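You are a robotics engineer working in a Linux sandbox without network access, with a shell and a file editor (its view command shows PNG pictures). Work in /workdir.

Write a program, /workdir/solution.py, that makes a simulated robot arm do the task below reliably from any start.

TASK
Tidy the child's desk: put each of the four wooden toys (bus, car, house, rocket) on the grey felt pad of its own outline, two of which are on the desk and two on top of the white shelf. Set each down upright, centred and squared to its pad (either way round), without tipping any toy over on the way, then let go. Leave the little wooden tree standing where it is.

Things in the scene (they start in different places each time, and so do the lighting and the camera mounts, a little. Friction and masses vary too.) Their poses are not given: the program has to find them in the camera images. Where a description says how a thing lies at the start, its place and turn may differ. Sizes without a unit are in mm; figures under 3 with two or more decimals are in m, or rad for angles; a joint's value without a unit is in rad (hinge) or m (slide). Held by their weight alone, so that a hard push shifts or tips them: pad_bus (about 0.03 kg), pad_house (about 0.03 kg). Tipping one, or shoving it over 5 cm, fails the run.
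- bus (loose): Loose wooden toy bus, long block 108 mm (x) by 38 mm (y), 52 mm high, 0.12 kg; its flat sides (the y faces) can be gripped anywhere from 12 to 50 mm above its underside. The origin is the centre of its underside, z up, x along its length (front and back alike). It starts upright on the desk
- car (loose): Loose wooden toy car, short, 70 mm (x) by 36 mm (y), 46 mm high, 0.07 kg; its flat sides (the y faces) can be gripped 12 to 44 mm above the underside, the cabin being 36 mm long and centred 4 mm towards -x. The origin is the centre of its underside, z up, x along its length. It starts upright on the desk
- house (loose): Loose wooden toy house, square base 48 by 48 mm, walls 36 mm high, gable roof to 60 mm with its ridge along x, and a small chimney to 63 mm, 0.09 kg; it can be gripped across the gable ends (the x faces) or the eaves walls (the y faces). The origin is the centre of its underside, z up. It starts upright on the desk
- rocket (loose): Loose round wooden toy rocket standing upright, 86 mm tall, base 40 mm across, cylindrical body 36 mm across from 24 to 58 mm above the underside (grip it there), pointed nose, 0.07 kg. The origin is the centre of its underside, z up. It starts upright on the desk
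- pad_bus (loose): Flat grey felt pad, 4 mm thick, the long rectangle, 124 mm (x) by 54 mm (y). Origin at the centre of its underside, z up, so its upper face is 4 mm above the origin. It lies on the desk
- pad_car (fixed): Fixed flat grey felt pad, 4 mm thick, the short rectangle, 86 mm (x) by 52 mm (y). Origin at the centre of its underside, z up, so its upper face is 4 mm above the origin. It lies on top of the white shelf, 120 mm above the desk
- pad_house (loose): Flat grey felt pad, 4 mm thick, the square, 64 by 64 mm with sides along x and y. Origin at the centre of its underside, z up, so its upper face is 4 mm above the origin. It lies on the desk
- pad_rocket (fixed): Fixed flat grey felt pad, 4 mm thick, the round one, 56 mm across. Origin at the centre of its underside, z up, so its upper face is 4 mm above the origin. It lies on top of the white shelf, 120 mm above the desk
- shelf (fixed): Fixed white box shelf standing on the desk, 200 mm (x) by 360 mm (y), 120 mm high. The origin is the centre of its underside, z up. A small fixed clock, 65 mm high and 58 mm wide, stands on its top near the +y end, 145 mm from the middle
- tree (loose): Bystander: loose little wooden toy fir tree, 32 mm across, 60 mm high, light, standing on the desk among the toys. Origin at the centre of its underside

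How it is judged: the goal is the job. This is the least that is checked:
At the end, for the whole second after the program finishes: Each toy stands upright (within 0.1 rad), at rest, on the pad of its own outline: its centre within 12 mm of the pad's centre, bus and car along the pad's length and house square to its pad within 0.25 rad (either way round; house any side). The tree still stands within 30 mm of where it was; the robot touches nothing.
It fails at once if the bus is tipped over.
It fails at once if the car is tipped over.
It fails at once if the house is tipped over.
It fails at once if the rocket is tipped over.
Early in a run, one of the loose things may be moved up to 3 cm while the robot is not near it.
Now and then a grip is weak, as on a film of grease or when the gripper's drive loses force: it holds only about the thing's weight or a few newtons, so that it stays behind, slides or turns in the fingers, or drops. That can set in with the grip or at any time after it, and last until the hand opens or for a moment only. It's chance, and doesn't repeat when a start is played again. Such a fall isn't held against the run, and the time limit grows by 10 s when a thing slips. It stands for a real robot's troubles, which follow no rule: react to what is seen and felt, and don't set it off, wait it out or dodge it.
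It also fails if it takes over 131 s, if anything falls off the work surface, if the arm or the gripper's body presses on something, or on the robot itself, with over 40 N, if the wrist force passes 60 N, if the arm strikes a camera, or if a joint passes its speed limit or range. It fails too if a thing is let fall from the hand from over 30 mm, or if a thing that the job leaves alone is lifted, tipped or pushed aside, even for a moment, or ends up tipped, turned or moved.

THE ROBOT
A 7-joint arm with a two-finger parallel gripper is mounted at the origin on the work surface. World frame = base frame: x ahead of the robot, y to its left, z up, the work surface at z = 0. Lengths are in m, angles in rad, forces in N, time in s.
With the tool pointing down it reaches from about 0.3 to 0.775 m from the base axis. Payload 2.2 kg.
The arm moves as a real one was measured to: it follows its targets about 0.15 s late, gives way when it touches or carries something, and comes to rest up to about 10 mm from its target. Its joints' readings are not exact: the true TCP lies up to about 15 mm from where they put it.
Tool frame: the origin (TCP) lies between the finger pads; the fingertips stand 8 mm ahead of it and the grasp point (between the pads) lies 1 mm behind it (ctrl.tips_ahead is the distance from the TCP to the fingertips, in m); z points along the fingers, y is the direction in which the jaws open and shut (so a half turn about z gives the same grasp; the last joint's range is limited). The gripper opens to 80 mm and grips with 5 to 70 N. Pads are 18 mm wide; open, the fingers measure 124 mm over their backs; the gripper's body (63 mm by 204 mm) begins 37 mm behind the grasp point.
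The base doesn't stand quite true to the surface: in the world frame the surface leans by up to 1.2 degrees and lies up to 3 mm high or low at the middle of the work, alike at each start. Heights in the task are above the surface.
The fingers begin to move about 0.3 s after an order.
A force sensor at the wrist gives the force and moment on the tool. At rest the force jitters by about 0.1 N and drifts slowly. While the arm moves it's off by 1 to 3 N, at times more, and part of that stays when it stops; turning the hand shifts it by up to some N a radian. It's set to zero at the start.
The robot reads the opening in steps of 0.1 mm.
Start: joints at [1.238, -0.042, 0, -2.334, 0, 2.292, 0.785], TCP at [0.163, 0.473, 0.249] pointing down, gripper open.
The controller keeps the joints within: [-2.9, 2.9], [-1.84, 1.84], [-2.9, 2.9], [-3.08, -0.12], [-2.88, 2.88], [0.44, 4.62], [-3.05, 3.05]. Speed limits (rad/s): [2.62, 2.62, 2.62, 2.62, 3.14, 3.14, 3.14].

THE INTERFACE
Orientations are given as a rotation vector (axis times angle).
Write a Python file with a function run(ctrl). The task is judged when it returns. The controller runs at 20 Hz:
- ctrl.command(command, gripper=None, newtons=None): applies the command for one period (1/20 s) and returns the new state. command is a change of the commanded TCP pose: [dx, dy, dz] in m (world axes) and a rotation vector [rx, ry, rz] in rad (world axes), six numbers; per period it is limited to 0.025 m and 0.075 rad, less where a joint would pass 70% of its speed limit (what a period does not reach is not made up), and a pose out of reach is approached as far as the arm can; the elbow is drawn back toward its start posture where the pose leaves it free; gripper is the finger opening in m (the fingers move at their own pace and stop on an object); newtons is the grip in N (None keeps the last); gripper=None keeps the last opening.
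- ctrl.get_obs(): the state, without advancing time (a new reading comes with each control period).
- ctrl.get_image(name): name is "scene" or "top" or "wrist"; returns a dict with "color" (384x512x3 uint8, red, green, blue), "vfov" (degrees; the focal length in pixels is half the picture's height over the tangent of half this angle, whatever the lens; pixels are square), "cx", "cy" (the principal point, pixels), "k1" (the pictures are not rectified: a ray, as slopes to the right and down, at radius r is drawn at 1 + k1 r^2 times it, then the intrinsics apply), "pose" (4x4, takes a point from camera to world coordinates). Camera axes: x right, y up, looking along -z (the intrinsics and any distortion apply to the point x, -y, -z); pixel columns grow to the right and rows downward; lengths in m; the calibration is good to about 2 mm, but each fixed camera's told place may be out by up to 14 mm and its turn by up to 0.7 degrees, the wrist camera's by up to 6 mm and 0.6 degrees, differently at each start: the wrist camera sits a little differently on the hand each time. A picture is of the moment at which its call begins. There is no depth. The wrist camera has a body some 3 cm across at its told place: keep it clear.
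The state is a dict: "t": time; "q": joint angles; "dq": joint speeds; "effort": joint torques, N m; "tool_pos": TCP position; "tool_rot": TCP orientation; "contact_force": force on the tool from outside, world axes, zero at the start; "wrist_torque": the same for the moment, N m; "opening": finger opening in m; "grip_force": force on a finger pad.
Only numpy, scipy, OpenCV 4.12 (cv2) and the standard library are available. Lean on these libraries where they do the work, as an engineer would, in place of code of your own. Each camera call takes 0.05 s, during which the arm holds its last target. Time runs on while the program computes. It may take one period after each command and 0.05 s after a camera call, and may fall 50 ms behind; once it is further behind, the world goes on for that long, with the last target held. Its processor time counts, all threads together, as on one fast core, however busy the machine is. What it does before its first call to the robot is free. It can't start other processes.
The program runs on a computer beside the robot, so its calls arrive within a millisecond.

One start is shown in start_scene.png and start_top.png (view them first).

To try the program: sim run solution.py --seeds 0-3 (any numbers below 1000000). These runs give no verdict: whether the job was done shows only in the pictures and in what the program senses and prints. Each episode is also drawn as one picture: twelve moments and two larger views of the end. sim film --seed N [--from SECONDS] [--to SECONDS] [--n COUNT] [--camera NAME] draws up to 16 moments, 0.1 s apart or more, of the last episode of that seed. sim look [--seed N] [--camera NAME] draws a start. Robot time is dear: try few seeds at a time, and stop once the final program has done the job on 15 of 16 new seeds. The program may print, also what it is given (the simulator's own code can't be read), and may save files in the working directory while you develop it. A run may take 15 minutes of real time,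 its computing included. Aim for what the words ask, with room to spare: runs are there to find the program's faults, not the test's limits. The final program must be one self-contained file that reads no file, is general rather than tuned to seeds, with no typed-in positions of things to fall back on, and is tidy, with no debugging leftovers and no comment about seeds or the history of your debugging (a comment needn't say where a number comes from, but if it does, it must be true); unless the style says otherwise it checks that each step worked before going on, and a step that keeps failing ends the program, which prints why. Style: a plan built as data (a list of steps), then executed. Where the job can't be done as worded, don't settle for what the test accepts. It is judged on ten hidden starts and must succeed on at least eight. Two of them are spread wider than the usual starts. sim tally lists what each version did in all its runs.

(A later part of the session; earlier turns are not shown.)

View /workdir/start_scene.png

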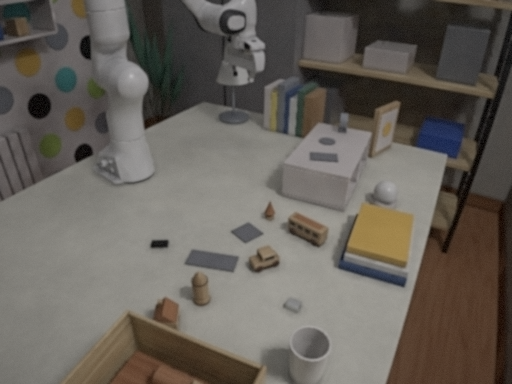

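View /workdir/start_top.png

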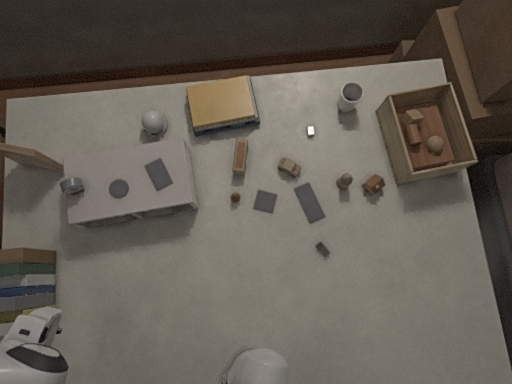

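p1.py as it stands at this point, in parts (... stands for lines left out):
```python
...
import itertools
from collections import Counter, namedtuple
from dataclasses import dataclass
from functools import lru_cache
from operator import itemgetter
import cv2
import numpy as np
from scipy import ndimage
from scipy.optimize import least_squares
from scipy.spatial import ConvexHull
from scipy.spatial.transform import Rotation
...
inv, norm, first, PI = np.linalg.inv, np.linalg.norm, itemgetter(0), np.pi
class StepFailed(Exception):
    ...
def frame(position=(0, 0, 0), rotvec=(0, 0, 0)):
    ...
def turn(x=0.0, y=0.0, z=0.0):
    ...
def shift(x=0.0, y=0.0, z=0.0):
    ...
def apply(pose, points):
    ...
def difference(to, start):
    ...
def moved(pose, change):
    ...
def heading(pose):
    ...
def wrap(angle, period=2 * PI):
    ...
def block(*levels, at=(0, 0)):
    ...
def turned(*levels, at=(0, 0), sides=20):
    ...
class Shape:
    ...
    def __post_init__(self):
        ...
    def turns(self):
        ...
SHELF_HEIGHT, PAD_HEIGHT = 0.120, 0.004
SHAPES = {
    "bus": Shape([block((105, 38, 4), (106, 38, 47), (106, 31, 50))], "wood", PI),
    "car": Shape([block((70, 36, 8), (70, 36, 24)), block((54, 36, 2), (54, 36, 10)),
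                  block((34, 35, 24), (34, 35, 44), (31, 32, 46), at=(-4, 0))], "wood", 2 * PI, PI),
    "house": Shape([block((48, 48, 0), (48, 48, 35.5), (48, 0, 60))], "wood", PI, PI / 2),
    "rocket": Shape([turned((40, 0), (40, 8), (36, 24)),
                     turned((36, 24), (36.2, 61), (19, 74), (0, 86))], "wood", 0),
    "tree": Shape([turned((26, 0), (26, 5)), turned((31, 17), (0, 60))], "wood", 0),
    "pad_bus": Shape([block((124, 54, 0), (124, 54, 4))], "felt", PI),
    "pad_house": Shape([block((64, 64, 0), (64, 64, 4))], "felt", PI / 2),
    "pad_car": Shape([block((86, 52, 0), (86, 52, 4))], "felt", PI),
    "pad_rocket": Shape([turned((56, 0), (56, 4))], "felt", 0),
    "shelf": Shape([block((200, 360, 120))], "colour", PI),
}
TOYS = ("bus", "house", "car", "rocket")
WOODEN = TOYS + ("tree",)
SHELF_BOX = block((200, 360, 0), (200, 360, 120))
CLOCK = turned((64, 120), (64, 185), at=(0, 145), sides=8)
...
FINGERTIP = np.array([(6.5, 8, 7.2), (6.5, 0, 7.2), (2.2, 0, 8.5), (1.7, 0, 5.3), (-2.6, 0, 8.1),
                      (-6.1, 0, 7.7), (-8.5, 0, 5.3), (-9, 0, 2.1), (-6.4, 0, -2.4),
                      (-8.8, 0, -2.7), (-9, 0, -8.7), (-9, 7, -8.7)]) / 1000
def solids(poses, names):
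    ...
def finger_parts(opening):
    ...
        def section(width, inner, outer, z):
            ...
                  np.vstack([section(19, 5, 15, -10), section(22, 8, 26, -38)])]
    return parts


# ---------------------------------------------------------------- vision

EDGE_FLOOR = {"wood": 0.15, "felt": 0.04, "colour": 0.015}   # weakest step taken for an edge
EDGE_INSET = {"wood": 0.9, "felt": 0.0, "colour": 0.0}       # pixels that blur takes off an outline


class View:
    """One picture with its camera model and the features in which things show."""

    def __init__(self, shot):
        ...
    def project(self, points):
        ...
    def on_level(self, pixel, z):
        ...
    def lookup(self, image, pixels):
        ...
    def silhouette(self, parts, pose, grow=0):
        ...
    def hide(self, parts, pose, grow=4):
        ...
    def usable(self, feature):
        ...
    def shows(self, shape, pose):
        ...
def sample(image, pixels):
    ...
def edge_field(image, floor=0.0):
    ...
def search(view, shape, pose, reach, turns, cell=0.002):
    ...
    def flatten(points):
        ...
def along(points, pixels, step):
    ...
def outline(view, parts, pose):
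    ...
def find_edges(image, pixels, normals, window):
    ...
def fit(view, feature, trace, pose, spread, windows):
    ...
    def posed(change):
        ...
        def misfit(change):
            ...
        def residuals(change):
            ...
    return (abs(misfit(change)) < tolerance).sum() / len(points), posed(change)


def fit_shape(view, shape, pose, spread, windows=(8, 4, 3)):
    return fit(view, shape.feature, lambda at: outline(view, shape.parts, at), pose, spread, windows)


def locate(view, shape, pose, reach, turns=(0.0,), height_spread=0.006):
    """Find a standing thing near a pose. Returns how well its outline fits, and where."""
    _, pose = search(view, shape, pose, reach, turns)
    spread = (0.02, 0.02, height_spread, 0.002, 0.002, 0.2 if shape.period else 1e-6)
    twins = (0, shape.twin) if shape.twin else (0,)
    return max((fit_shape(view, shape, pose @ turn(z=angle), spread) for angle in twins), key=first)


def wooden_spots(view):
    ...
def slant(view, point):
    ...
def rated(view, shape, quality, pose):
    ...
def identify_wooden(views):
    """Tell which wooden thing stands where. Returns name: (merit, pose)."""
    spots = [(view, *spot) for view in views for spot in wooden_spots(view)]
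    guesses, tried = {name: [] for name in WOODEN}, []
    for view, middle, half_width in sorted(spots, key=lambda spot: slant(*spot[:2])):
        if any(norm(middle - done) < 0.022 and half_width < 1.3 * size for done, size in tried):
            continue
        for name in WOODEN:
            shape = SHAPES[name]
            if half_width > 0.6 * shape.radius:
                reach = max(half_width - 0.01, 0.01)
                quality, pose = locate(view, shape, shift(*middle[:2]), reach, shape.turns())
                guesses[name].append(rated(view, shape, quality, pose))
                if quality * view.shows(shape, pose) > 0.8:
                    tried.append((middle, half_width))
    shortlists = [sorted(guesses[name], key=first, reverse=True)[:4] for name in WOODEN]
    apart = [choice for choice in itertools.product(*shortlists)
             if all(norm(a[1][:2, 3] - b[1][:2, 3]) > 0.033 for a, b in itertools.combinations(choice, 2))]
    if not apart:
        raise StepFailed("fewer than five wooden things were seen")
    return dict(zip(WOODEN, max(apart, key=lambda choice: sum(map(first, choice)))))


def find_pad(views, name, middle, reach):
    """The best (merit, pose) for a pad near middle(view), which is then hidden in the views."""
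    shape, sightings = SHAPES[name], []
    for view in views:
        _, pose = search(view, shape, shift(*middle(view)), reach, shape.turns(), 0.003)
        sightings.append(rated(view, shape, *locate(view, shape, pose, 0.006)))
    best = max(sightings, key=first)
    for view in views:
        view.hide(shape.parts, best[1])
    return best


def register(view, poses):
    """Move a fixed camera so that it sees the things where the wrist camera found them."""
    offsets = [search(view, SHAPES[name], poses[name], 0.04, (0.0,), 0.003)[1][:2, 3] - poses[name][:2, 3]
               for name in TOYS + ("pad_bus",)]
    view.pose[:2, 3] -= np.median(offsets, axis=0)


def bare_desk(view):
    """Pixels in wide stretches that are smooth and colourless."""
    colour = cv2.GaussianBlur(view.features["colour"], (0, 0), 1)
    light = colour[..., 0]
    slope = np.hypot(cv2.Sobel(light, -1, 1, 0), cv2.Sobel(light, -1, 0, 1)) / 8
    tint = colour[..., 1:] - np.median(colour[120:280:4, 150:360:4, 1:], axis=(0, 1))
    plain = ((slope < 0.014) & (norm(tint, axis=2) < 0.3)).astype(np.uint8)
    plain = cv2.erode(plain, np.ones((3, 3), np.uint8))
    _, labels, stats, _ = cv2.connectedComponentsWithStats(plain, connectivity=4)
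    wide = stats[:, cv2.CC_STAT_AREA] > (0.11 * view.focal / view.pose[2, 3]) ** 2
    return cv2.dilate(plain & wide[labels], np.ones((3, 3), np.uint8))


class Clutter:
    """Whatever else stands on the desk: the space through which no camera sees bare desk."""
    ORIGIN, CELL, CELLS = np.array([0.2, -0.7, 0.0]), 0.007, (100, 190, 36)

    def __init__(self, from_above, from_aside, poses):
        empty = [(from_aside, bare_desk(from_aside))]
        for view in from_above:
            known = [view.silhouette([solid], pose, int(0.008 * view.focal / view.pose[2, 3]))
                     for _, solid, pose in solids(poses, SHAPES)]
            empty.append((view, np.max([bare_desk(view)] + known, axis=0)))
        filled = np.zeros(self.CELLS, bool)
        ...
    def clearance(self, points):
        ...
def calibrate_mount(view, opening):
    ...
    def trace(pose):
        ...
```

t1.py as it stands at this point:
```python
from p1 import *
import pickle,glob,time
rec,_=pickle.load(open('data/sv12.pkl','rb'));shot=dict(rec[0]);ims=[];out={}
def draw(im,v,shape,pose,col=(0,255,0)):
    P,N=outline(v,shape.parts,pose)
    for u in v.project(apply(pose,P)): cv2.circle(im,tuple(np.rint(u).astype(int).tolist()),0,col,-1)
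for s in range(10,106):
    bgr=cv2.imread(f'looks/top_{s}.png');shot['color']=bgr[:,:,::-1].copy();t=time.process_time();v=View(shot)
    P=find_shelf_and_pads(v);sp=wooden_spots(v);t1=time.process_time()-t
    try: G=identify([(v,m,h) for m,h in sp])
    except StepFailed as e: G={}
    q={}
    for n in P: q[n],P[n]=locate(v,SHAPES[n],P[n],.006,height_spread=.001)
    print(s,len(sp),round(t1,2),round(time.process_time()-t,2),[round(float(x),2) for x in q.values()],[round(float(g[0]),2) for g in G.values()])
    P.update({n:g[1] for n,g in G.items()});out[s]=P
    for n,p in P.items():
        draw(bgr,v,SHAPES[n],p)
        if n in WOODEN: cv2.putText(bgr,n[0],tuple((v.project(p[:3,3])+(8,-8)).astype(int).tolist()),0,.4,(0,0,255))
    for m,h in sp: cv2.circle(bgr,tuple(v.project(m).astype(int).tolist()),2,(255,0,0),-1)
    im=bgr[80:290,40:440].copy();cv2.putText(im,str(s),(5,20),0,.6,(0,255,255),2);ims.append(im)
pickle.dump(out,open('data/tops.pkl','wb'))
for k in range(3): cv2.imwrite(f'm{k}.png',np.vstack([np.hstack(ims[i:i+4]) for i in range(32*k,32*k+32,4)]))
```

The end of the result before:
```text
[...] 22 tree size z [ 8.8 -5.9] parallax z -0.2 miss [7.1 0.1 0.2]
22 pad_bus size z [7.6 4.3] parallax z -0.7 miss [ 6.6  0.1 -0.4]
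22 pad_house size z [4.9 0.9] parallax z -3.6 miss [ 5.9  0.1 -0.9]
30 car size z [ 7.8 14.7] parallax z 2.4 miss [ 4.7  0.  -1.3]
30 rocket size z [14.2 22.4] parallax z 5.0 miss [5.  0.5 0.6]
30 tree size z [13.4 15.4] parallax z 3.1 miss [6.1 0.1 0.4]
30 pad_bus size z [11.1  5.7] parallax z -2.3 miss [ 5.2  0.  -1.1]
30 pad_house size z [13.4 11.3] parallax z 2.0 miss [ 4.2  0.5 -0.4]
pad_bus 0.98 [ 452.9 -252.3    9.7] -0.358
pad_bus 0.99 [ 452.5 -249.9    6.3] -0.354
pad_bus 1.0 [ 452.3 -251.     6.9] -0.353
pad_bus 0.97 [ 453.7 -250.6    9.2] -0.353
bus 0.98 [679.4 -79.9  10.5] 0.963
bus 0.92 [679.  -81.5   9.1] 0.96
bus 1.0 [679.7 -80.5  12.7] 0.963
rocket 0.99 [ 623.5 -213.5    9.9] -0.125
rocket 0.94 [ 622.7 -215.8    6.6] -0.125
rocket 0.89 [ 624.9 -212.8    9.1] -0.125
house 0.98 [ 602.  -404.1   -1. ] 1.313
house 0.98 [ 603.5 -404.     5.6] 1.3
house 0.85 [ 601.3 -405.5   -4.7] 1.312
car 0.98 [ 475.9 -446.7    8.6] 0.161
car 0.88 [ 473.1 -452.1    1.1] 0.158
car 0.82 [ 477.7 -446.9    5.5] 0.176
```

```bash
cd /workdir; python3 - <<'E'
s=open('p1.py').read()
s=s.replace('EDGE_INSET = {"wood": 0.9, "felt": 0.0,','EDGE_INSET = {"wood": 0.7, "felt": -0.2,')
s=s.replace('''    apart = [choice for choice in itertools.product(*shortlists)
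             if all(norm(a[1][:2, 3] - b[1][:2, 3]) > 0.033 for a, b in itertools.combinations(choice, 2))]
    if not apart:
        raise StepFailed("fewer than five wooden things were seen")
    return dict(zip(WOODEN, max(apart, key=lambda choice: sum(map(first, choice)))))
''','''    for choice in sorted(itertools.product(*shortlists), key=lambda choice: -sum(map(first, choice))):
        if all(norm(pose[:2, 3] - other[:2, 3]) > 0.03 and cv2.pointPolygonTest(
                cv2.convexHull(apply(pose, SHAPES[name].corners)[:, :2].astype(np.float32)),
                tuple(other[:2, 3]), False) < 0
               for (name, (_, pose)), (_, (_, other)) in itertools.permutations(zip(WOODEN, choice), 2)):
            return dict(zip(WOODEN, choice))
    raise StepFailed("fewer than five wooden things were seen")
''')
s=s.replace("height_spread=0.006):","height_spread=0.002):").replace("height_spread, 0.002, 0.002,","height_spread, 0.008, 0.008,")
a=s.index("def bare_desk");b=s.index("class Clutter")
s=s[:a]+'''def bare_desk(view):
    """Pixels that show neither a coloured thing nor a pale one with an outline."""
    per_metre = view.focal / view.pose[2, 3]

    def disc(diameter):
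        return cv2.getStructuringElement(cv2.MORPH_ELLIPSE, (int(diameter * per_metre) | 1,) * 2)

    light, *tint = cv2.split(cv2.GaussianBlur(view.features["colour"], (0, 0), 1))
    coloured = np.hypot(*[part - np.median(part[120:280:4, 150:360:4]) for part in tint]) > 0.35
    coloured = cv2.morphologyEx(coloured.astype(np.uint8), cv2.MORPH_OPEN, disc(0.01))
    coloured = cv2.morphologyEx(coloured, cv2.MORPH_CLOSE, disc(0.02))
    large = cv2.distanceTransform(coloured, cv2.DIST_L2, 3) > 0.04 * per_metre
    in_its_shade = cv2.distanceTransform(1 - large.astype(np.uint8), cv2.DIST_L2, 3) < 0.13 * per_metre
    outlined = np.hypot(cv2.Sobel(light, -1, 1, 0), cv2.Sobel(light, -1, 0, 1)) / 8 > 0.018
    outlined = cv2.morphologyEx(outlined.astype(np.uint8), cv2.MORPH_CLOSE, disc(0.05))
    return (1 - (coloured | outlined & ~in_its_shade)) & view.visible


'''+s[b:]
open('p1.py','w').write(s)
E
cat > p2.py <<'E'


# ---------------------------------------------------------------- choosing grasps and paths

DOWN = turn(x=PI)   # the tool pointing straight down, jaws along y
MAX_OPENING = 0.080
WIDTH = {"bus": 0.038, "car": 0.036, "house": 0.048, "rocket": 0.036}
ROOM, ROOM_AROUND_TOY, ROOM_IN_TRANSIT = 0.011, 0.005, 0.028
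LEANS = (0.0, 0.12, -0.12, 0.2, -0.2, 0.27, -0.27, 0.34, -0.34, 0.41, -0.41)
PITCHES = (0.0, 0.25, -0.25, 0.45, -0.45)

# A grip is given in the gripping frame: the toy's own, turned by `spin` so that the jaws lie along y.
Grip = namedtuple("Grip", "cost spin hand")
# A way down to a toy or its pad. With `lean` the hand rolls away from something tall beside it,
# and the toy is tilted by that much on one bottom edge while the jaws close or open.
Approach = namedtuple("Approach", "cost base lean opening pose entry gap")


def grips(toy, pitches):
    """The ways to hold a toy, the cheapest first."""
    if toy == "rocket":
        spots = [(spin, 0, 0.054, 0) for spin in np.arange(0, 2 * PI, PI / 8)]
    elif toy == "house":
        spots = [(spin, 0, 0.032, 1) for spin in (0, PI)]
        spots += [(spin, 0, z, cost) for spin in (PI / 2, -PI / 2) for z, cost in ((0.032, 0), (0.041, 2))]
    elif toy == "car":
        spots = [(spin, 0, z, cost) for spin in (0, PI) for z, cost in ((0.027, 0), (0.038, 1.5))]
    else:
        spots = [(spin, x, z, cost + 150 * abs(x)) for spin in (0, PI) for x in (0, -0.024, 0.024)
                 for z, cost in ((0.031, 0), (0.042, 1.5))]
    return sorted((Grip(cost + 12 * abs(pitch), spin, shift(x, 0, z) @ turn(y=pitch) @ DOWN)
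                   for spin, x, z, cost in spots for pitch in pitches), key=first)


def lattice(*axes):
    return np.array(list(itertools.product(*axes)), float) / 1000


@lru_cache
def hand_points(opening):
    """Points on the fingers, the gripper's body, the camera and the wrist, in the tool frame."""
    across, lengthwise = np.linspace(-31.5, 31.5, 5), np.linspace(-103, 103, 17)
    fingers = [end + share * (start - end) for start, end in
               (np.split(part, 2) for part in finger_parts(opening)) for share in (0, 0.5, 1)]
    return np.vstack([*fingers, lattice(across, lengthwise, [-38]),
                      lattice((-31.5, 31.5), lengthwise[::2], (-60, -85)),
                      lattice(across, (-103, 103), (-60, -85, -105)),
                      lattice((47, 69, 91), (-22, 0, 22), (-62, -84, -106)),
                      turned((110, -110), (170, -135), sides=16)])


class Obstacles:
    """Convex solids, and optionally the clutter, to measure clearance against."""

    def __init__(self, corner_sets, clutter=None):
        self.clutter = clutter
        self.solids = [(corners.min(0) - 0.04, corners.max(0) + 0.04, ConvexHull(corners).equations)
                       for corners in corner_sets]

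    def clearance(self, points):
        gap = self.clutter.clearance(points) if self.clutter else 1.0
        low, high = points.min(0), points.max(0)
        for start, end, faces in self.solids:
            if (low < end).all() and (high > start).all():
                near = points[((points > start) & (points < end)).all(1)]
                gap = (near @ faces[:, :3].T + faces[:, 3]).max(1).min(initial=gap)
        return gap


def obstacles_for(toy, poses, clutter):
    names = [name for name in WOODEN + ("shelf",) if name != toy]
    return Obstacles([apply(pose, corners) for _, corners, pose in solids(poses, names)], clutter)


def wrist_turn(pose):
    """About where the last joint stands for a tool pose."""
    return wrap(PI / 4 + np.arctan2(pose[1, 3], pose[0, 3]) - heading(pose))


def overreach(pose):
    """How much further than the arm comfortably stretches a tool pose lies."""
    wrist = apply(pose, (0, 0, -0.211))
    return max(0.0, np.hypot(norm(wrist[:2]) - 0.088, wrist[2] - 0.333) - 0.695)


def leaned(base, lean, width, pivot_height):
    pivot = np.array([0, -np.sign(lean) * width / 2, pivot_height])
    return base @ shift(*pivot) @ turn(x=lean) @ shift(*-pivot)


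def best_approach(toy, spin, hand, bases, obstacles, previous, picking, leans=LEANS, bound=np.inf):
    """The cheapest way to bring the hand to `hand` in one of the gripping frames `bases`."""
    shape, width = SHAPES[toy], WIDTH[toy]
    itself = Obstacles([apply(turn(z=-spin), shape.corners)])
    back_off = shape.height - hand[2, 3] + 0.016
    options = []
    for base, lean in itertools.product(bases, leans if shape.period else (0.0,)):
        pose = leaned(base, lean, width, hand[2, 3] / 2 if picking else 0) @ hand
        if abs(wrist_turn(pose)) < 2.65:
            cost = 0.5 * abs(wrist_turn(pose) - wrist_turn(previous)) + 2000 * overreach(pose)
            cost += 4 + 30 * abs(lean) if lean else 0
            for opening, extra in ((MAX_OPENING, 0), (0.068, 1)) if lean else ((width + 0.024, 0), (width + 0.014, 2)):
                options.append((cost + extra, base, lean, opening, pose))
    best = None
    for cost, base, lean, opening, pose in sorted(options, key=first):
        if cost >= bound:
            break
        entry = pose @ shift(z=-back_off)
        points = apply(pose, hand_points(opening))
        own_gap = itself.clearance(apply(inv(base), points))
        gap = obstacles.clearance(np.vstack([points, apply(entry, hand_points(opening))]))
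        cost += 1500 * max(0, ROOM - gap) + 5000 * max(0, 0.004 - gap) + 4000 * max(0, ROOM_AROUND_TOY - own_gap)
        if cost < bound:
            best, bound = Approach(cost, base, lean, opening, pose, entry, gap), cost
    return best


def pad_frames(toy, pad):
    """The gripping frames in which the toy stands centred and square on its pad."""
    period = SHAPES["pad_" + toy].period or PI / 8
    return [pad @ shift(z=PAD_HEIGHT) @ turn(z=angle) for angle in np.arange(0, 2 * PI - 0.01, period)]


def best_transfer(toy, poses, clutter, previous, upright_only=False):
    """The cheapest (cost, grip, approach to the toy, approach to its pad), or None."""
    obstacles, targets = obstacles_for(toy, poses, clutter), pad_frames(toy, poses["pad_" + toy])
    leans, pitches = ((0.0,), (0.0,)) if upright_only else (LEANS, PITCHES)
    best, bound = None, np.inf
    for grip in grips(toy, pitches):
        pick = best_approach(toy, grip.spin, grip.hand, [poses[toy] @ turn(z=grip.spin)], obstacles,
                             previous, True, leans, bound - grip.cost)
        place = pick and best_approach(toy, grip.spin, grip.hand, targets, obstacles,
                                       pick.pose, False, leans, bound - grip.cost - pick.cost)
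        if place:
            bound = grip.cost + pick.cost + place.cost
            best = bound, grip, pick, place
    return best


def best_order(poses, clutter, previous):
    """The order of the toys in which they are least in each other's way."""
    @lru_cache
    def cost(toy, done):
        now = {**poses, **{name: pad_frames(name, poses["pad_" + name])[0] for name in done}}
        return best_transfer(toy, now, clutter, previous, upright_only=True)[0]

    return min(itertools.permutations(TOYS),
               key=lambda order: round(sum(cost(toy, frozenset(order[:i])) for i, toy in enumerate(order))))


def to_coordinates(pose):
    """Position, yaw, pitch and roll; the yaw is counted so that the last joint stays in range."""
    yaw, pitch, roll = Rotation.from_matrix((pose @ DOWN)[:3, :3]).as_euler("ZYX")
    middle = np.arctan2(pose[1, 3], pose[0, 3]) + PI / 4
    return np.r_[pose[:3, 3], middle + wrap(yaw - middle), pitch, roll]


def to_pose(coordinates):
    return frame(coordinates[:3], Rotation.from_euler("ZYX", coordinates[3:]).as_rotvec()) @ DOWN


def at_height(pose, z):
    return shift(z=z - pose[2, 3]) @ pose


def crossing(start, goal, points, obstacles):
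    """The two ends of the lowest clear crossing between the verticals through two poses."""
    for floor in np.arange(min(start[2, 3], goal[2, 3]), 0.36, 0.012):
        ends = [at_height(pose, max(floor, pose[2, 3])) for pose in (start, goal)]
        a, b = map(to_coordinates, ends)
        count = 2 + int(norm(b[:3] - a[:3]) / 0.025 + norm(b[3:] - a[3:]) / 0.2)
        if all(obstacles.clearance(apply(to_pose(way), points)) > ROOM_IN_TRANSIT
               for way in np.linspace(a, b, count)):
            break
    return ends


# ---------------------------------------------------------------- the arm

class Arm:
    """Smooth moves, with feedback on the joint readings and a guard on the wrist force."""
    PERIOD, LAG, TURN_RATE, BUMP = 0.05, 3, 1.3, 11.0

    def __init__(self, ctrl):
        self.ctrl, self.state = ctrl, ctrl.get_obs()
        self.goals = [self.pose] * self.LAG
        self.opening = MAX_OPENING

    @property
    def pose(self):
        return frame(self.state["tool_pos"], self.state["tool_rot"])

    @property
    def goal(self):
        return self.goals[-1]

    @property
    def force(self):
        return np.array(self.state["contact_force"])

    def tick(self, goal=None, gain=0.0, newtons=None):
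        """One period toward a goal, making up `gain` of the error left against the delayed goal."""
        goal = self.goal if goal is None else goal
        error = np.clip(difference(self.goals[0], self.pose), *np.outer((-1, 1), (0.006,) * 3 + (0.04,) * 3))
        self.state = self.ctrl.command(difference(goal, self.goal) + gain * error, self.opening, newtons)
        self.goals = self.goals[1:] + [goal]

    def picture(self, camera):
        """A camera's picture and the tool's pose at that moment."""
        self.state = self.ctrl.get_obs()
        self.goals = self.goals[1:] + [self.goal]
        return self.ctrl.get_image(camera), self.pose

    def follow(self, *legs, watch=None):
        """Move through (pose, speed) legs with rounded corners, calling watch() every period."""
        here, steps = to_coordinates(self.goal), []
        position = here
        for pose, speed in legs:
            change = to_coordinates(pose) - here
            count = int(np.ceil(max(norm(change[:3]) / speed, norm(change[3:]) / self.TURN_RATE) / self.PERIOD))
            steps += [change / max(count, 1)] * count
            here = here + change
        window = np.hanning(10)[1:-1]
        steps = ndimage.convolve1d(np.pad(np.reshape(steps, (-1, 6)), ((4, 4), (0, 0))),
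                                   window / window.sum(), axis=0, mode="constant")
        free, trail = self.force, [self.pose]
        for way in position + np.cumsum(steps, axis=0):
            self.tick(to_pose(way), 0.12)
            trail.append(self.pose)
            self.guard(free, trail[max(0, len(trail) - 8)])
            if watch:
                watch()

    def guard(self, free, retreat):
        if norm(self.force - free) > self.BUMP:
            for _ in range(6):
                self.tick(moved(self.goal, difference(retreat, self.goal) / 2))
            raise StepFailed("the hand bumped into something")

    def settle(self, tolerance=0.0015, patience=20):
        """Wait until the tool rests at its goal, or for `patience` periods."""
        free, retreat = self.force, shift(z=0.015) @ self.pose
        for waited in range(patience):
            before = self.pose
            error = difference(self.goal, before)
            there = norm(error[:3]) < tolerance and norm(error[3:]) < 12 * tolerance
            self.tick(gain=0 if there else 0.14)
            self.guard(free, retreat)
            if there and waited and norm(difference(self.pose, before)[:3]) < tolerance / 4:
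                return

    def set_jaws(self, opening, newtons=None, speed=None):
        """Open or close, at a speed if one is given, and wait until the fingers stop."""
        start = self.state["opening"]
        for self.opening in np.linspace(start, opening, int(abs(opening - start) / speed / self.PERIOD) + 2) if speed else ():
            self.tick(newtons=newtons)
        self.opening, history = opening, []
        while len(history) < 30 and (len(history) < 9 or np.ptp(history[-3:]) > 0.0003):
            self.tick(newtons=newtons)
            history.append(self.state["opening"])

    def touch_down(self, lowest):
        """Sink slowly until something bears the load. False if the tool gets to z = lowest first."""
        loads = [self.force[2]] * 3
        for _ in range(int((self.pose[2, 3] - lowest + 0.008) / 0.0006)):
            self.tick(shift(z=-0.0006) @ self.goal, np.array([0.1, 0.1, 0, 0.1, 0.1, 0.1]))
            loads.append(self.force[2])
            if min(loads[-2:]) > np.median(loads[-16:-2]) + 2.5:
                self.tick(shift(z=0.0015) @ self.goal)
                return True
            if self.pose[2, 3] < lowest:
                break
        return False


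# ---------------------------------------------------------------- the steps

FAST, CARRY, RISE, SLOW = 0.38, 0.28, 0.2, 0.07   # m/s
GRIP_FORCE = 35.0
GOOD_FIT = 0.55


class Slipped(StepFailed):
    """The toy moved in the fingers or left them."""


class Job:
    """What is known about the desk, and the steps that tidy it."""

    def __init__(self, ctrl):
        self.arm = Arm(ctrl)
        self.mount = self.clutter = None
        self.poses = {}
        self.grip = self.pick = self.place = None
        self.held = None   # the gripping frame of the toy in the hand, in the tool frame

    # ---- looking

    def wrist_view(self):
        shot, hand = self.arm.picture("wrist")
        view = View(shot)
        view.pose, view.hand = hand @ self.mount, hand
        view.hide(finger_parts(self.arm.state["opening"]), hand)
        return view

    def view_from(self, x, y, z):
        """A picture straight down from a point well above everything."""
        pose = frame((x, y, z), (0, 0, -PI / 2)) @ inv(self.mount)
        while overreach(pose):
            pose = shift(*-0.01 * pose[:2, 3]) @ pose
        self.arm.follow((at_height(self.arm.goal, max(self.arm.goal[2, 3], min(0.3, pose[2, 3]))), RISE), (pose, FAST))
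        self.arm.settle(0.01, 5)
        return self.wrist_view()

    def update(self, view, name, reach=0.045, turning=False):
        """Find a thing again in a close view. Returns how far it was from where it was thought."""
        shape, before = SHAPES[name], self.poses[name]
        level = frame(before[:3, 3], (0, 0, heading(before)))
        nearby = (-0.15, 0, 0.15) if shape.period else (0,)
        quality, pose = locate(view, shape, level, reach, nearby, 0.006)
        if quality < 0.75 and turning:
            quality, pose = max((quality, pose), locate(view, shape, level, reach, shape.turns(), 0.006), key=first)
        log("  update", name, round(quality, 2), difference(pose, before) * 1000)
        if quality < GOOD_FIT:
            raise StepFailed(f"the {name} is not where it was seen")
        self.poses[name] = frame(pose[:3, 3], (0, 0, heading(pose)))
        return norm(pose[:2, 3] - before[:2, 3])

    def update_neighbours(self, view, toy):
        for name in WOODEN:
            shape, before = SHAPES[name], self.poses[name]
            if name != toy and view.shows(shape, before) > 0.95:
                quality, pose = locate(view, shape, before, 0.038, (-0.15, 0, 0.15) if shape.period else (0,))
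                log("  neighbour", name, round(quality, 2), difference(pose, before) * 1000)
                if quality > 0.8:
                    self.poses[name] = frame(pose[:3, 3], (0, 0, heading(pose)))

    def held_parts(self, toy):
        return [apply(turn(z=-self.grip.spin), part) for part in SHAPES[toy].parts]

    def fit_in_hand(self, view, toy, guess, roll=0.01):
        """How well the toy's outline fits in the hand, and its gripping frame there."""
        parts = self.held_parts(toy)
        quality, pose = fit(view, "wood", lambda at: outline(view, parts, at), view.hand @ guess,
                            (0.006, 0.001 + roll / 25, 0.006, roll, 0.04, 0.01), (14, 7, 4))
        return quality, inv(view.hand) @ pose

    def check_hold(self, toy, view=None):
        """Raise Slipped unless the toy sits in the fingers as it did."""
        if self.arm.state["opening"] < WIDTH[toy] - 0.006:
            raise Slipped(f"the {toy} left the fingers")
        if view:
            quality, held = self.fit_in_hand(view, toy, self.held)
            change = difference(held @ self.grip.hand, self.held @ self.grip.hand)
            log("  hold", round(quality, 2), change * 1000, self.arm.state["opening"], self.arm.state["grip_force"])
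            if quality < 0.35 or norm(change[:3]) > 0.004 or norm(change[3:]) > 0.12:
                raise Slipped(f"the {toy} moved in the fingers")

    # ---- moving

    def travel(self, goal, toy=None, watch=None):
        """Go up, across and down to a pose, clear of everything, with the toy if one is named."""
        points = hand_points(MAX_OPENING)
        if toy:
            corners = apply(self.held, np.vstack(self.held_parts(toy)))
            points = np.vstack([points, corners, (corners + corners.mean(0)) / 2,
                                (corners + np.roll(corners, 2, axis=0)) / 2])
        up, over = crossing(self.arm.goal, goal, points, obstacles_for(toy, self.poses, self.clutter))
        self.arm.follow((up, RISE), (over, CARRY if toy else FAST), (goal, RISE * 0.75), watch=watch)

    def hover_over(self, entry, toy):
        """A pose above a way down from which the toy is seen whole, even if it was nudged."""
        return at_height(entry, max(entry[2, 3] + 0.02, self.poses[toy][2, 3] + 0.125))

    def plan_transfer(self, toy):
        transfer = best_transfer(toy, self.poses, self.clutter, self.arm.goal)
        if not transfer:
            raise StepFailed(f"there is no way to grip the {toy}")
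        _, self.grip, self.pick, self.place = transfer
        log("  plan", toy, round(transfer[0], 1), "spin", round(self.grip.spin, 2), to_coordinates(self.grip.hand) * 1000,
            [(round(a.cost, 1), a.lean, round(a.opening, 3), round(float(a.gap), 3)) for a in (self.pick, self.place)])

    def aim_at_toy(self, toy):
        """Move the chosen approach along with the toy's latest pose."""
        base = self.poses[toy] @ turn(z=self.grip.spin)
        change = base @ inv(self.pick.base)
        self.pick = self.pick._replace(base=base, pose=change @ self.pick.pose, entry=change @ self.pick.entry)

    # ---- steps

    def calibrate(self):
        """Measure where the wrist camera really sits."""
        shot, hand = self.arm.picture("wrist")
        view = View(shot)
        view.pose = inv(hand) @ view.pose
        quality, self.mount = calibrate_mount(view, self.arm.state["opening"])
        if quality < 0.7:
            self.arm.follow((shift(0.03, -0.03, 0.03) @ self.arm.goal, RISE))
            raise StepFailed("the fingertips were not found in the wrist picture")

    def survey(self):
        """Find the shelf, the pads, the toys and the clutter."""
        top, scene = (View(self.arm.picture(camera)[0]) for camera in ("top", "scene"))
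        shape = SHAPES["shelf"]
        _, shelf = search(top, shape, shift(0.52), (0.3, 0.6), np.arange(-0.6, 0.61, 0.04), 0.003)
        views = [self.view_from(*apply(shelf, (-0.015, 0, 0.49)))]
        quality, shelf = locate(views[0], shape, shelf, 0.04, (-0.04, -0.02, 0, 0.02, 0.04), 0.004)
        if quality < 0.45:
            raise StepFailed("the shelf was not found")
        found = {name: find_pad(views, name, lambda view: apply(shelf, (0, 0, SHELF_HEIGHT)), (0.09, 0.15))
                 for name in ("pad_car", "pad_rocket")}
        end_view = self.view_from(*apply(shelf, (-0.01, -0.165, 0.37)))
        closer = fit_shape(end_view, shape, shelf, (0.01, 0.01, 0.003, 0.008, 0.008, 0.02), (14, 6, 3))
        log("  shelf", quality, closer[0], difference(closer[1], shelf) * 1000)
        shelf = closer[1] if closer[0] > 0.5 else shelf
        views.append(end_view)
        for x, y in DESK_VIEWS:
            views.append(self.view_from(x, y, 0.56))
            if len(views) >= 4:
                found.update(find_on_desk(views[1:], shelf))
                if min(map(first, found.values())) > 0.6:
                    break
        log("  found", {n: (round(float(m), 2), np.round(p[:3, 3] * 1000)) for n, (m, p) in found.items()})
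        missing = [name for name in SHAPES if name != "shelf" and found.get(name, (0,))[0] < 0.45]
        if missing:
            raise StepFailed("not found: " + ", ".join(missing))
        self.poses = {name: frame(pose[:3, 3], (0, 0, heading(pose)))
                      for name, (_, pose) in {**found, "shelf": (1, shelf)}.items()}
        for view in (top, scene):
            register(view, self.poses)
        self.clutter = Clutter(views + [top], scene, self.poses)

    def sight(self, toy):
        """Hover over the toy, find it exactly and choose the grasp."""
        self.plan_transfer(toy)
        for _ in range(3):
            self.arm.opening = MAX_OPENING
            self.travel(self.hover_over(self.pick.entry, toy))
            self.arm.settle(0.004, 6)
            view = self.wrist_view()
            self.update(view, toy, turning=True)
            self.update_neighbours(view, toy)
            self.plan_transfer(toy)
            change = difference(self.hover_over(self.pick.entry, toy), self.arm.goal)
            if norm(change[:2]) < 0.02 and norm(change[3:]) < 0.25:
                return

    def grasp(self, toy):
        """Go down around the toy, correcting by sight, and close the jaws."""
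        arm = self.arm
        arm.opening = self.pick.opening
        arm.follow((at_height(self.pick.entry, arm.goal[2, 3]), RISE), (self.pick.entry, 0.12))
        for _ in range(2):
            arm.settle(0.002, 10)
            view = self.wrist_view()
            self.refine(view, toy)
            if norm(difference(self.pick.entry, arm.pose)[:2]) < 0.004:
                break
            arm.follow((self.pick.entry, SLOW))
        arm.follow((self.pick.pose, 0.05))
        arm.settle()
        log("  at grasp", difference(self.pick.pose, arm.pose) * 1000)
        expected = inv(arm.pose) @ self.pick.base if not self.pick.lean else inv(self.grip.hand)
        arm.set_jaws(0.0, GRIP_FORCE)
        self.held = expected
        if abs(arm.state["opening"] - WIDTH[toy]) > (0.012 if self.pick.lean else 0.004):
            raise StepFailed(f"the jaws closed to {arm.state['opening'] * 1000:.0f} mm on the {toy}")
        wedged = self.pick.lean and arm.state["opening"] > WIDTH[toy] + 0.002
        guesses = [expected, inv(arm.pose) @ self.pick.base] if wedged else [expected]
        view = self.wrist_view()
        quality, held = max((self.fit_in_hand(view, toy, guess, 0.15 if wedged else 0.01) for guess in guesses), key=first)
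        log("  gripped", round(quality, 2), difference(held, expected) * 1000, arm.state["opening"], arm.state["grip_force"], arm.force)
        if quality < 0.4:
            raise StepFailed(f"the {toy} is not seen between the fingers")
        self.held = held

    def refine(self, view, toy):
        shape, before = SHAPES[toy], self.poses[toy]
        quality, pose = fit_shape(view, shape, before, (0.005, 0.005, 0.005, 0.01, 0.01, 0.05 if shape.period else 1e-6), (14, 6, 3))
        log("  refine", round(quality, 2), difference(pose, before) * 1000)
        if quality < 0.45:
            raise StepFailed(f"the {toy} is not seen below the fingers")
        self.poses[toy] = frame(pose[:3, 3], (0, 0, heading(pose)))
        self.aim_at_toy(toy)

    def lift(self, toy):
        """Raise the toy a little and see that it came along."""
        self.arm.follow((shift(z=0.016) @ self.arm.goal, SLOW))
        self.arm.settle(0.004, 4)
        self.check_hold(toy, self.wrist_view())

    def plan_placing(self, toy):
        self.place = best_approach(toy, self.grip.spin, inv(self.held), pad_frames(toy, self.poses["pad_" + toy]),
                                   obstacles_for(toy, self.poses, self.clutter), self.place.pose, False)
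        log("  placing", round(self.place.cost, 1), self.place.lean, self.place.opening, self.place.gap)

    def carry(self, toy):
        """Bring the toy to where its pad shows ahead of it, and find the pad exactly."""
        pad, ticks = "pad_" + toy, itertools.count(1)

        def watch():
            self.check_hold(toy, self.wrist_view() if next(ticks) % 6 == 0 else None)

        for _ in range(2):
            self.plan_placing(toy)
            ahead = 0.085 - abs(apply(inv(self.place.base) @ self.poses[pad], SHAPES[pad].corners)[:, 0]).max()
            lookout = self.place.base @ shift(-ahead, 0, 0.075) @ inv(self.held)
            obstacles = obstacles_for(toy, self.poses, self.clutter)
            points = np.vstack([hand_points(MAX_OPENING), apply(self.held, np.vstack(self.held_parts(toy)))])
            while obstacles.clearance(apply(lookout, points)) < ROOM_IN_TRANSIT and lookout[2, 3] < 0.32:
                lookout = shift(z=0.01) @ lookout
            self.travel(lookout, toy, watch)
            self.arm.settle(0.004, 6)
            view = self.wrist_view()
            self.check_hold(toy, view)
            view.hide(self.held_parts(toy), view.hand @ self.held)
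            self.update_neighbours(view, toy)
            if self.update(view, pad, turning=True) < 0.018:
                break
        self.plan_placing(toy)

    def set_down(self, toy):
        """Lower the toy onto its pad until it is felt to stand."""
        arm, target = self.arm, self.place.pose
        above = shift(z=0.008) @ target
        arm.follow((at_height(target, arm.goal[2, 3]), RISE), (shift(z=0.03) @ target, 0.12), (above, 0.05),
                   watch=lambda: self.check_hold(toy))
        arm.settle()
        self.check_hold(toy, self.wrist_view())
        touched = arm.touch_down(target[2, 3] - 0.012)
        log("  touched", touched, difference(arm.pose, target) * 1000, arm.force)
        if not touched:
            raise StepFailed(f"the {toy} was not felt to touch its pad")
        self.poses["pad_" + toy][2, 3] += arm.pose[2, 3] - target[2, 3]

    def release(self, toy):
        """Open the jaws and back away."""
        arm, place = self.arm, self.place
        offset = arm.pose[:3, 3] - place.pose[:3, 3]
        self.poses[toy] = shift(*offset) @ place.base @ turn(z=-self.grip.spin)
        arm.set_jaws(place.opening, speed=0.025 if place.lean else None)
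        self.held = None
        if arm.state["opening"] < WIDTH[toy] + 0.008:
            raise StepFailed("the jaws did not open")
        arm.follow((shift(*offset) @ place.entry, SLOW), (self.hover_over(place.entry, toy), RISE))

    def check(self, toy):
        """See that the toy stands centred and square on its pad."""
        pad = "pad_" + toy
        self.arm.opening = MAX_OPENING
        hand = frame(self.poses[toy][:3, 3], (0, 0, heading(self.arm.goal))) @ shift(-0.045, 0, 0.16) @ DOWN
        self.travel(self.clear_pose(hand))
        self.arm.settle(0.005, 5)
        view = self.wrist_view()
        self.update(view, toy, 0.035)
        view.hide(SHAPES[toy].parts, self.poses[toy], 2)
        self.update(view, pad, 0.035)
        offset = norm(self.poses[toy][:2, 3] - self.poses[pad][:2, 3])
        period = SHAPES[pad].period
        skew = abs(wrap(heading(self.poses[toy]) - heading(self.poses[pad]), period)) if period else 0
        print(f"{self.arm.state['t']:.0f} s: the {toy} is {offset * 1000:.1f} mm and {skew:.2f} rad off its pad")
        if offset > 0.007 or skew > 0.13:
            raise StepFailed(f"the {toy} is not squarely on its pad")

    def clear_pose(self, pose):
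        obstacles = obstacles_for(None, self.poses, self.clutter)
        while obstacles.clearance(apply(pose, hand_points(MAX_OPENING))) < ROOM_IN_TRANSIT and pose[2, 3] < 0.32:
            pose = shift(z=0.01) @ pose
        return pose


DESK_VIEWS = ((0.53, -0.03), (0.53, -0.33), (0.62, -0.18), (0.42, -0.45), (0.40, 0.12))


def find_on_desk(views, shelf):
    """(merit, pose) of the wooden things and the two pads on the desk, as far as they are found."""
    views = [copy.copy(view) for view in views]
    for view in views:
        view.visible = view.visible.copy()
        view.hide([SHELF_BOX], shelf, 0)
    found = {name: find_pad(views, name, lambda view: view.pose[:2, 3], (0.25, 0.28)) for name in ("pad_bus", "pad_house")}
    return found
E
python3 - <<'E'
s=open('/workdir/p2.py').read()
a=s.index("    views = [copy.copy");
s=s[:a]+'''    for view in views:
        view.hide([SHELF_BOX], shelf, 0)
    found = identify_wooden(views)
    whole = [view.visible.copy() for view in views]
    for name in ("pad_bus", "pad_house"):
        found[name] = find_pad(views, name, lambda view: view.pose[:2, 3], (0.25, 0.28))
    for view, visible in zip(views, whole):
        view.visible = visible
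    return found


def run(ctrl):
    job = Job(ctrl)
    job.calibrate()
    job.survey()
    order = best_order(job.poses, job.clutter, job.arm.goal)
    for toy in order:
        for step in ("sight", "grasp", "lift", "carry", "set_down", "release", "check"):
            log(step, toy)
            getattr(job, step)(toy)
'''
open('/workdir/p2.py','w').write(s)
E
cat > devtail.py <<'E'


import pickle, traceback, time
np.set_printoptions(precision=1, suppress=True, linewidth=200)
_S = {}
def log(*a):
    print("%.1f" % _S['c'].get_obs()['t'], *a)
class Spy:
    def __init__(s, c): s.c, s.rec, s.log = c, [], []
    def get_obs(s): return s.c.get_obs()
    def command(s, cmd, *a):
        o = s.c.command(cmd, *a); s.log.append((np.array(cmd), a, o)); return o
    def get_image(s, n):
        o = s.c.get_obs(); im = s.c.get_image(n); s.rec.append(dict(im, name=n, obs=o)); return im
_run = run
def run(ctrl):
    _S['c'] = ctrl; spy = Spy(ctrl)
    try: _run(spy)
    except Exception: print(traceback.format_exc()[-900:])
    print('END', ctrl.get_obs()['t'])
    pickle.dump((spy.rec, spy.log), open('data/last.pkl', 'wb'))
E
cat > go.sh <<'E'
#!/bin/bash
cat p1.py p2.py devtail.py > dev.py
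for s in "$@"; do sim run dev.py --seeds $s > data/out$s.txt; mv data/last.pkl data/run$s.pkl; cat data/out$s.txt; done
E
chmod +x go.sh
cat > t4.py <<'E'
exec(open('p1.py').read()+open('p2.py').read())
import pickle,time
np.set_printoptions(precision=2,suppress=True,linewidth=150)
T=pickle.load(open('data/tops.pkl','rb'));prev=to_pose(np.array([.5,-.3,.4,0,0,0]))
for s,P in T.items():
    if len(P)<10: continue
    P={n:frame(p[:3,3],(0,0,heading(p))) for n,p in P.items()}
    for n in ('tree','car','rocket','house','bus'):
        if P[n][1,3]>.4 or any(norm(P[n][:2,3]-P[m][:2,3])<.052 for m in WOODEN if m!=n and m!='tree'): P[n]=shift(.3,-.3+.1*len(n))
    t=time.process_time();o=best_order(P,None,prev);t1=time.process_time()-t;out=[]
    for toy in o:
        t=time.process_time();c,g,a,b=best_transfer(toy,P,None,prev);t=time.process_time()-t
        if a.lean or b.lean or c>9: out.append(f"{toy} c{c:.0f} t{t:.1f} {np.round(to_coordinates(g.hand)[[0,2,4]],2)} lean {a.lean},{b.lean} gap {a.gap*1000:.0f},{b.gap*1000:.0f}")
        P[toy]=b.base
    print(s,round(t1,2),''.join(x[0] for x in o),out)
E
OPENBLAS_NUM_THREADS=1 python3 t4.py
```

```text
10 0.75 bhcr ['bus c28 t0.1 [0.02 0.04 0.45] lean 0.41,0.0 gap 12,10']
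11 0.71 bhcr ['bus c32 t0.5 [0.02 0.04 0.45] lean 0.0,0.41 gap 77,8']
12 0.71 bchr ['bus c24 t0.2 [-0.02  0.04 -0.25] lean 0.0,0.34 gap 19,13']
13 0.72 bhcr []
14 0.52 bcrh []
15 0.67 bhcr []
16 0.79 bcrh ['bus c31 t0.6 [0.02 0.04 0.45] lean 0.0,-0.12 gap 25,4']
17 0.67 bhcr []
18 0.77 hcrb ['bus c20 t0.2 [-0.02  0.03  0.  ] lean 0.0,0.41 gap 62,11']
19 0.39 bhcr []
20 0.72 bhcr []
21 0.56 hbcr []
22 0.68 bhcr []
23 0.8 bhcr ['bus c21 t0.3 [-0.02  0.03  0.  ] lean 0.0,0.41 gap 15,11']
24 0.72 bhcr []
25 0.68 bhcr []
26 0.55 bhcr []
27 0.7 bhcr ['house c15 t0.1 [0.   0.03 0.45] lean 0.0,0.0 gap 5,46']
28 0.41 bhcr []
29 0.74 bhcr []
30 0.66 bcrh []
31 0.69 bhcr []
32 0.54 bhcr []
33 0.74 bhcr []
34 0.67 bhcr ['bus c13 t0.1 [0.   0.03 0.  ] lean 0.0,0.27 gap 1000,11']
35 0.56 bcrh []
36 0.74 bcrh []
37 0.74 bhcr []
38 0.72 hcrb ['bus c30 t0.3 [-0.02  0.04  0.  ] lean 0.0,0.41 gap 1000,6']
39 0.72 bhcr ['house c25 t0.5 [ 0.    0.03 -0.45] lean 0.0,-0.34 gap 24,12']
40 0.65 bhcr ['car c85 t0.1 [0.   0.04 0.45] lean 0.34,0.0 gap -4,19']
41 0.64 bhcr []
42 0.78 hcrb []
43 0.7 bcrh []
44 0.79 bhcr []
45 0.62 bcrh ['bus c9 t0.1 [-0.02  0.03 -0.45] lean 0.0,0.0 gap 14,1000']
46 0.75 hbcr []
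47 0.55 bcrh []
48 0.64 bhcr []
49 0.69 bhcr []
50 0.71 bhcr ['bus c19 t0.1 [0.02 0.03 0.  ] lean 0.34,0.0 gap 11,12']
51 0.67 bhcr ['bus c17 t0.1 [0.02 0.03 0.45] lean 0.12,0.0 gap 12,23']
52 0.8 bhcr ['bus c15 t0.1 [0.   0.03 0.  ] lean 0.34,0.0 gap 14,81']
53 0.74 bhcr ['bus c15 t0.1 [0.   0.03 0.  ] lean 0.0,0.34 gap 26,14']
54 0.62 bhcr []
55 0.61 bhcr []
56 0.76 hcrb ['bus c18 t0.2 [0.   0.04 0.  ] lean 0.0,0.41 gap 1000,11']
57 0.68 bhcr []
58 0.63 bhcr ['bus c14 t0.1 [-0.02  0.03 -0.45] lean 0.0,0.0 gap 8,42']
59 0.62 bhcr []
60 0.49 bhcr []
61 0.73 bhcr []
62 0.68 bhcr []
63 0.76 hcbr []
64 0.69 bhcr []
65 0.77 bhcr ['bus c14 t0.1 [0.   0.04 0.  ] lean 0.0,0.27 gap 1000,11', 'house c19 t0.1 [ 0.    0.04 -0.45] lean 0.0,-0.2 gap 17,1000']
66 0.78 bhcr []
67 0.82 bhcr []
68 0.77 bhcr []
69 0.71 bchr []
70 0.8 bhcr []
71 0.65 bhcr []
72 0.75 bhcr []
73 0.27 bhcr []
74 0.71 hcrb ['bus c10 t0.1 [0.02 0.03 0.45] lean 0.0,0.0 gap 1000,16']
75 0.86 bhcr ['bus c27 t0.5 [0.   0.04 0.  ] lean 0.0,0.41 gap 25,6']
76 0.66 bhcr []
77 0.82 bhcr ['bus c22 t0.2 [-0.02  0.04  0.  ] lean 0.0,0.41 gap 52,12']
78 0.76 bhcr []
79 0.49 bhcr []
80 0.81 bhcr []
81 0.74 bhcr []
82 0.77 bhcr ['bus c23 t0.2 [0.   0.03 0.  ] lean 0.0,0.41 gap 1000,7']
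83 0.75 bhcr ['car c10 t0.0 [0.   0.03 0.  ] lean 0.2,0.0 gap 12,23']
84 0.65 bhcr []
85 0.75 crbh []
86 0.71 bhcr []
87 0.67 hbcr []
88 0.47 bhcr []
89 0.72 bhcr []
90 0.73 bcrh []
91 0.65 bhcr []
92 0.82 bhcr ['bus c29 t0.3 [-0.02  0.04 -0.25] lean 0.0,-0.41 gap 29,9']
93 0.63 bhcr ['bus c19 t0.1 [0.   0.04 0.  ] lean 0.0,-0.41 gap 15,16']
94 0.6 hcrb []
95 0.59 bhcr []
96 0.64 bhcr []
97 0.68 bhcr []
98 0.64 bhrc ['bus c21 t0.3 [ 0.    0.04 -0.25] lean 0.0,0.41 gap 25,13']
99 0.45 bhcr []
100 0.6 bhcr []
101 0.71 bhcr ['bus c11 t0.1 [0.   0.03 0.  ] lean 0.0,0.2 gap 44,10']
102 0.73 bhcr []
103 0.26 bhcr []
104 0.65 bhcr []
105 0.64 rbch []
```

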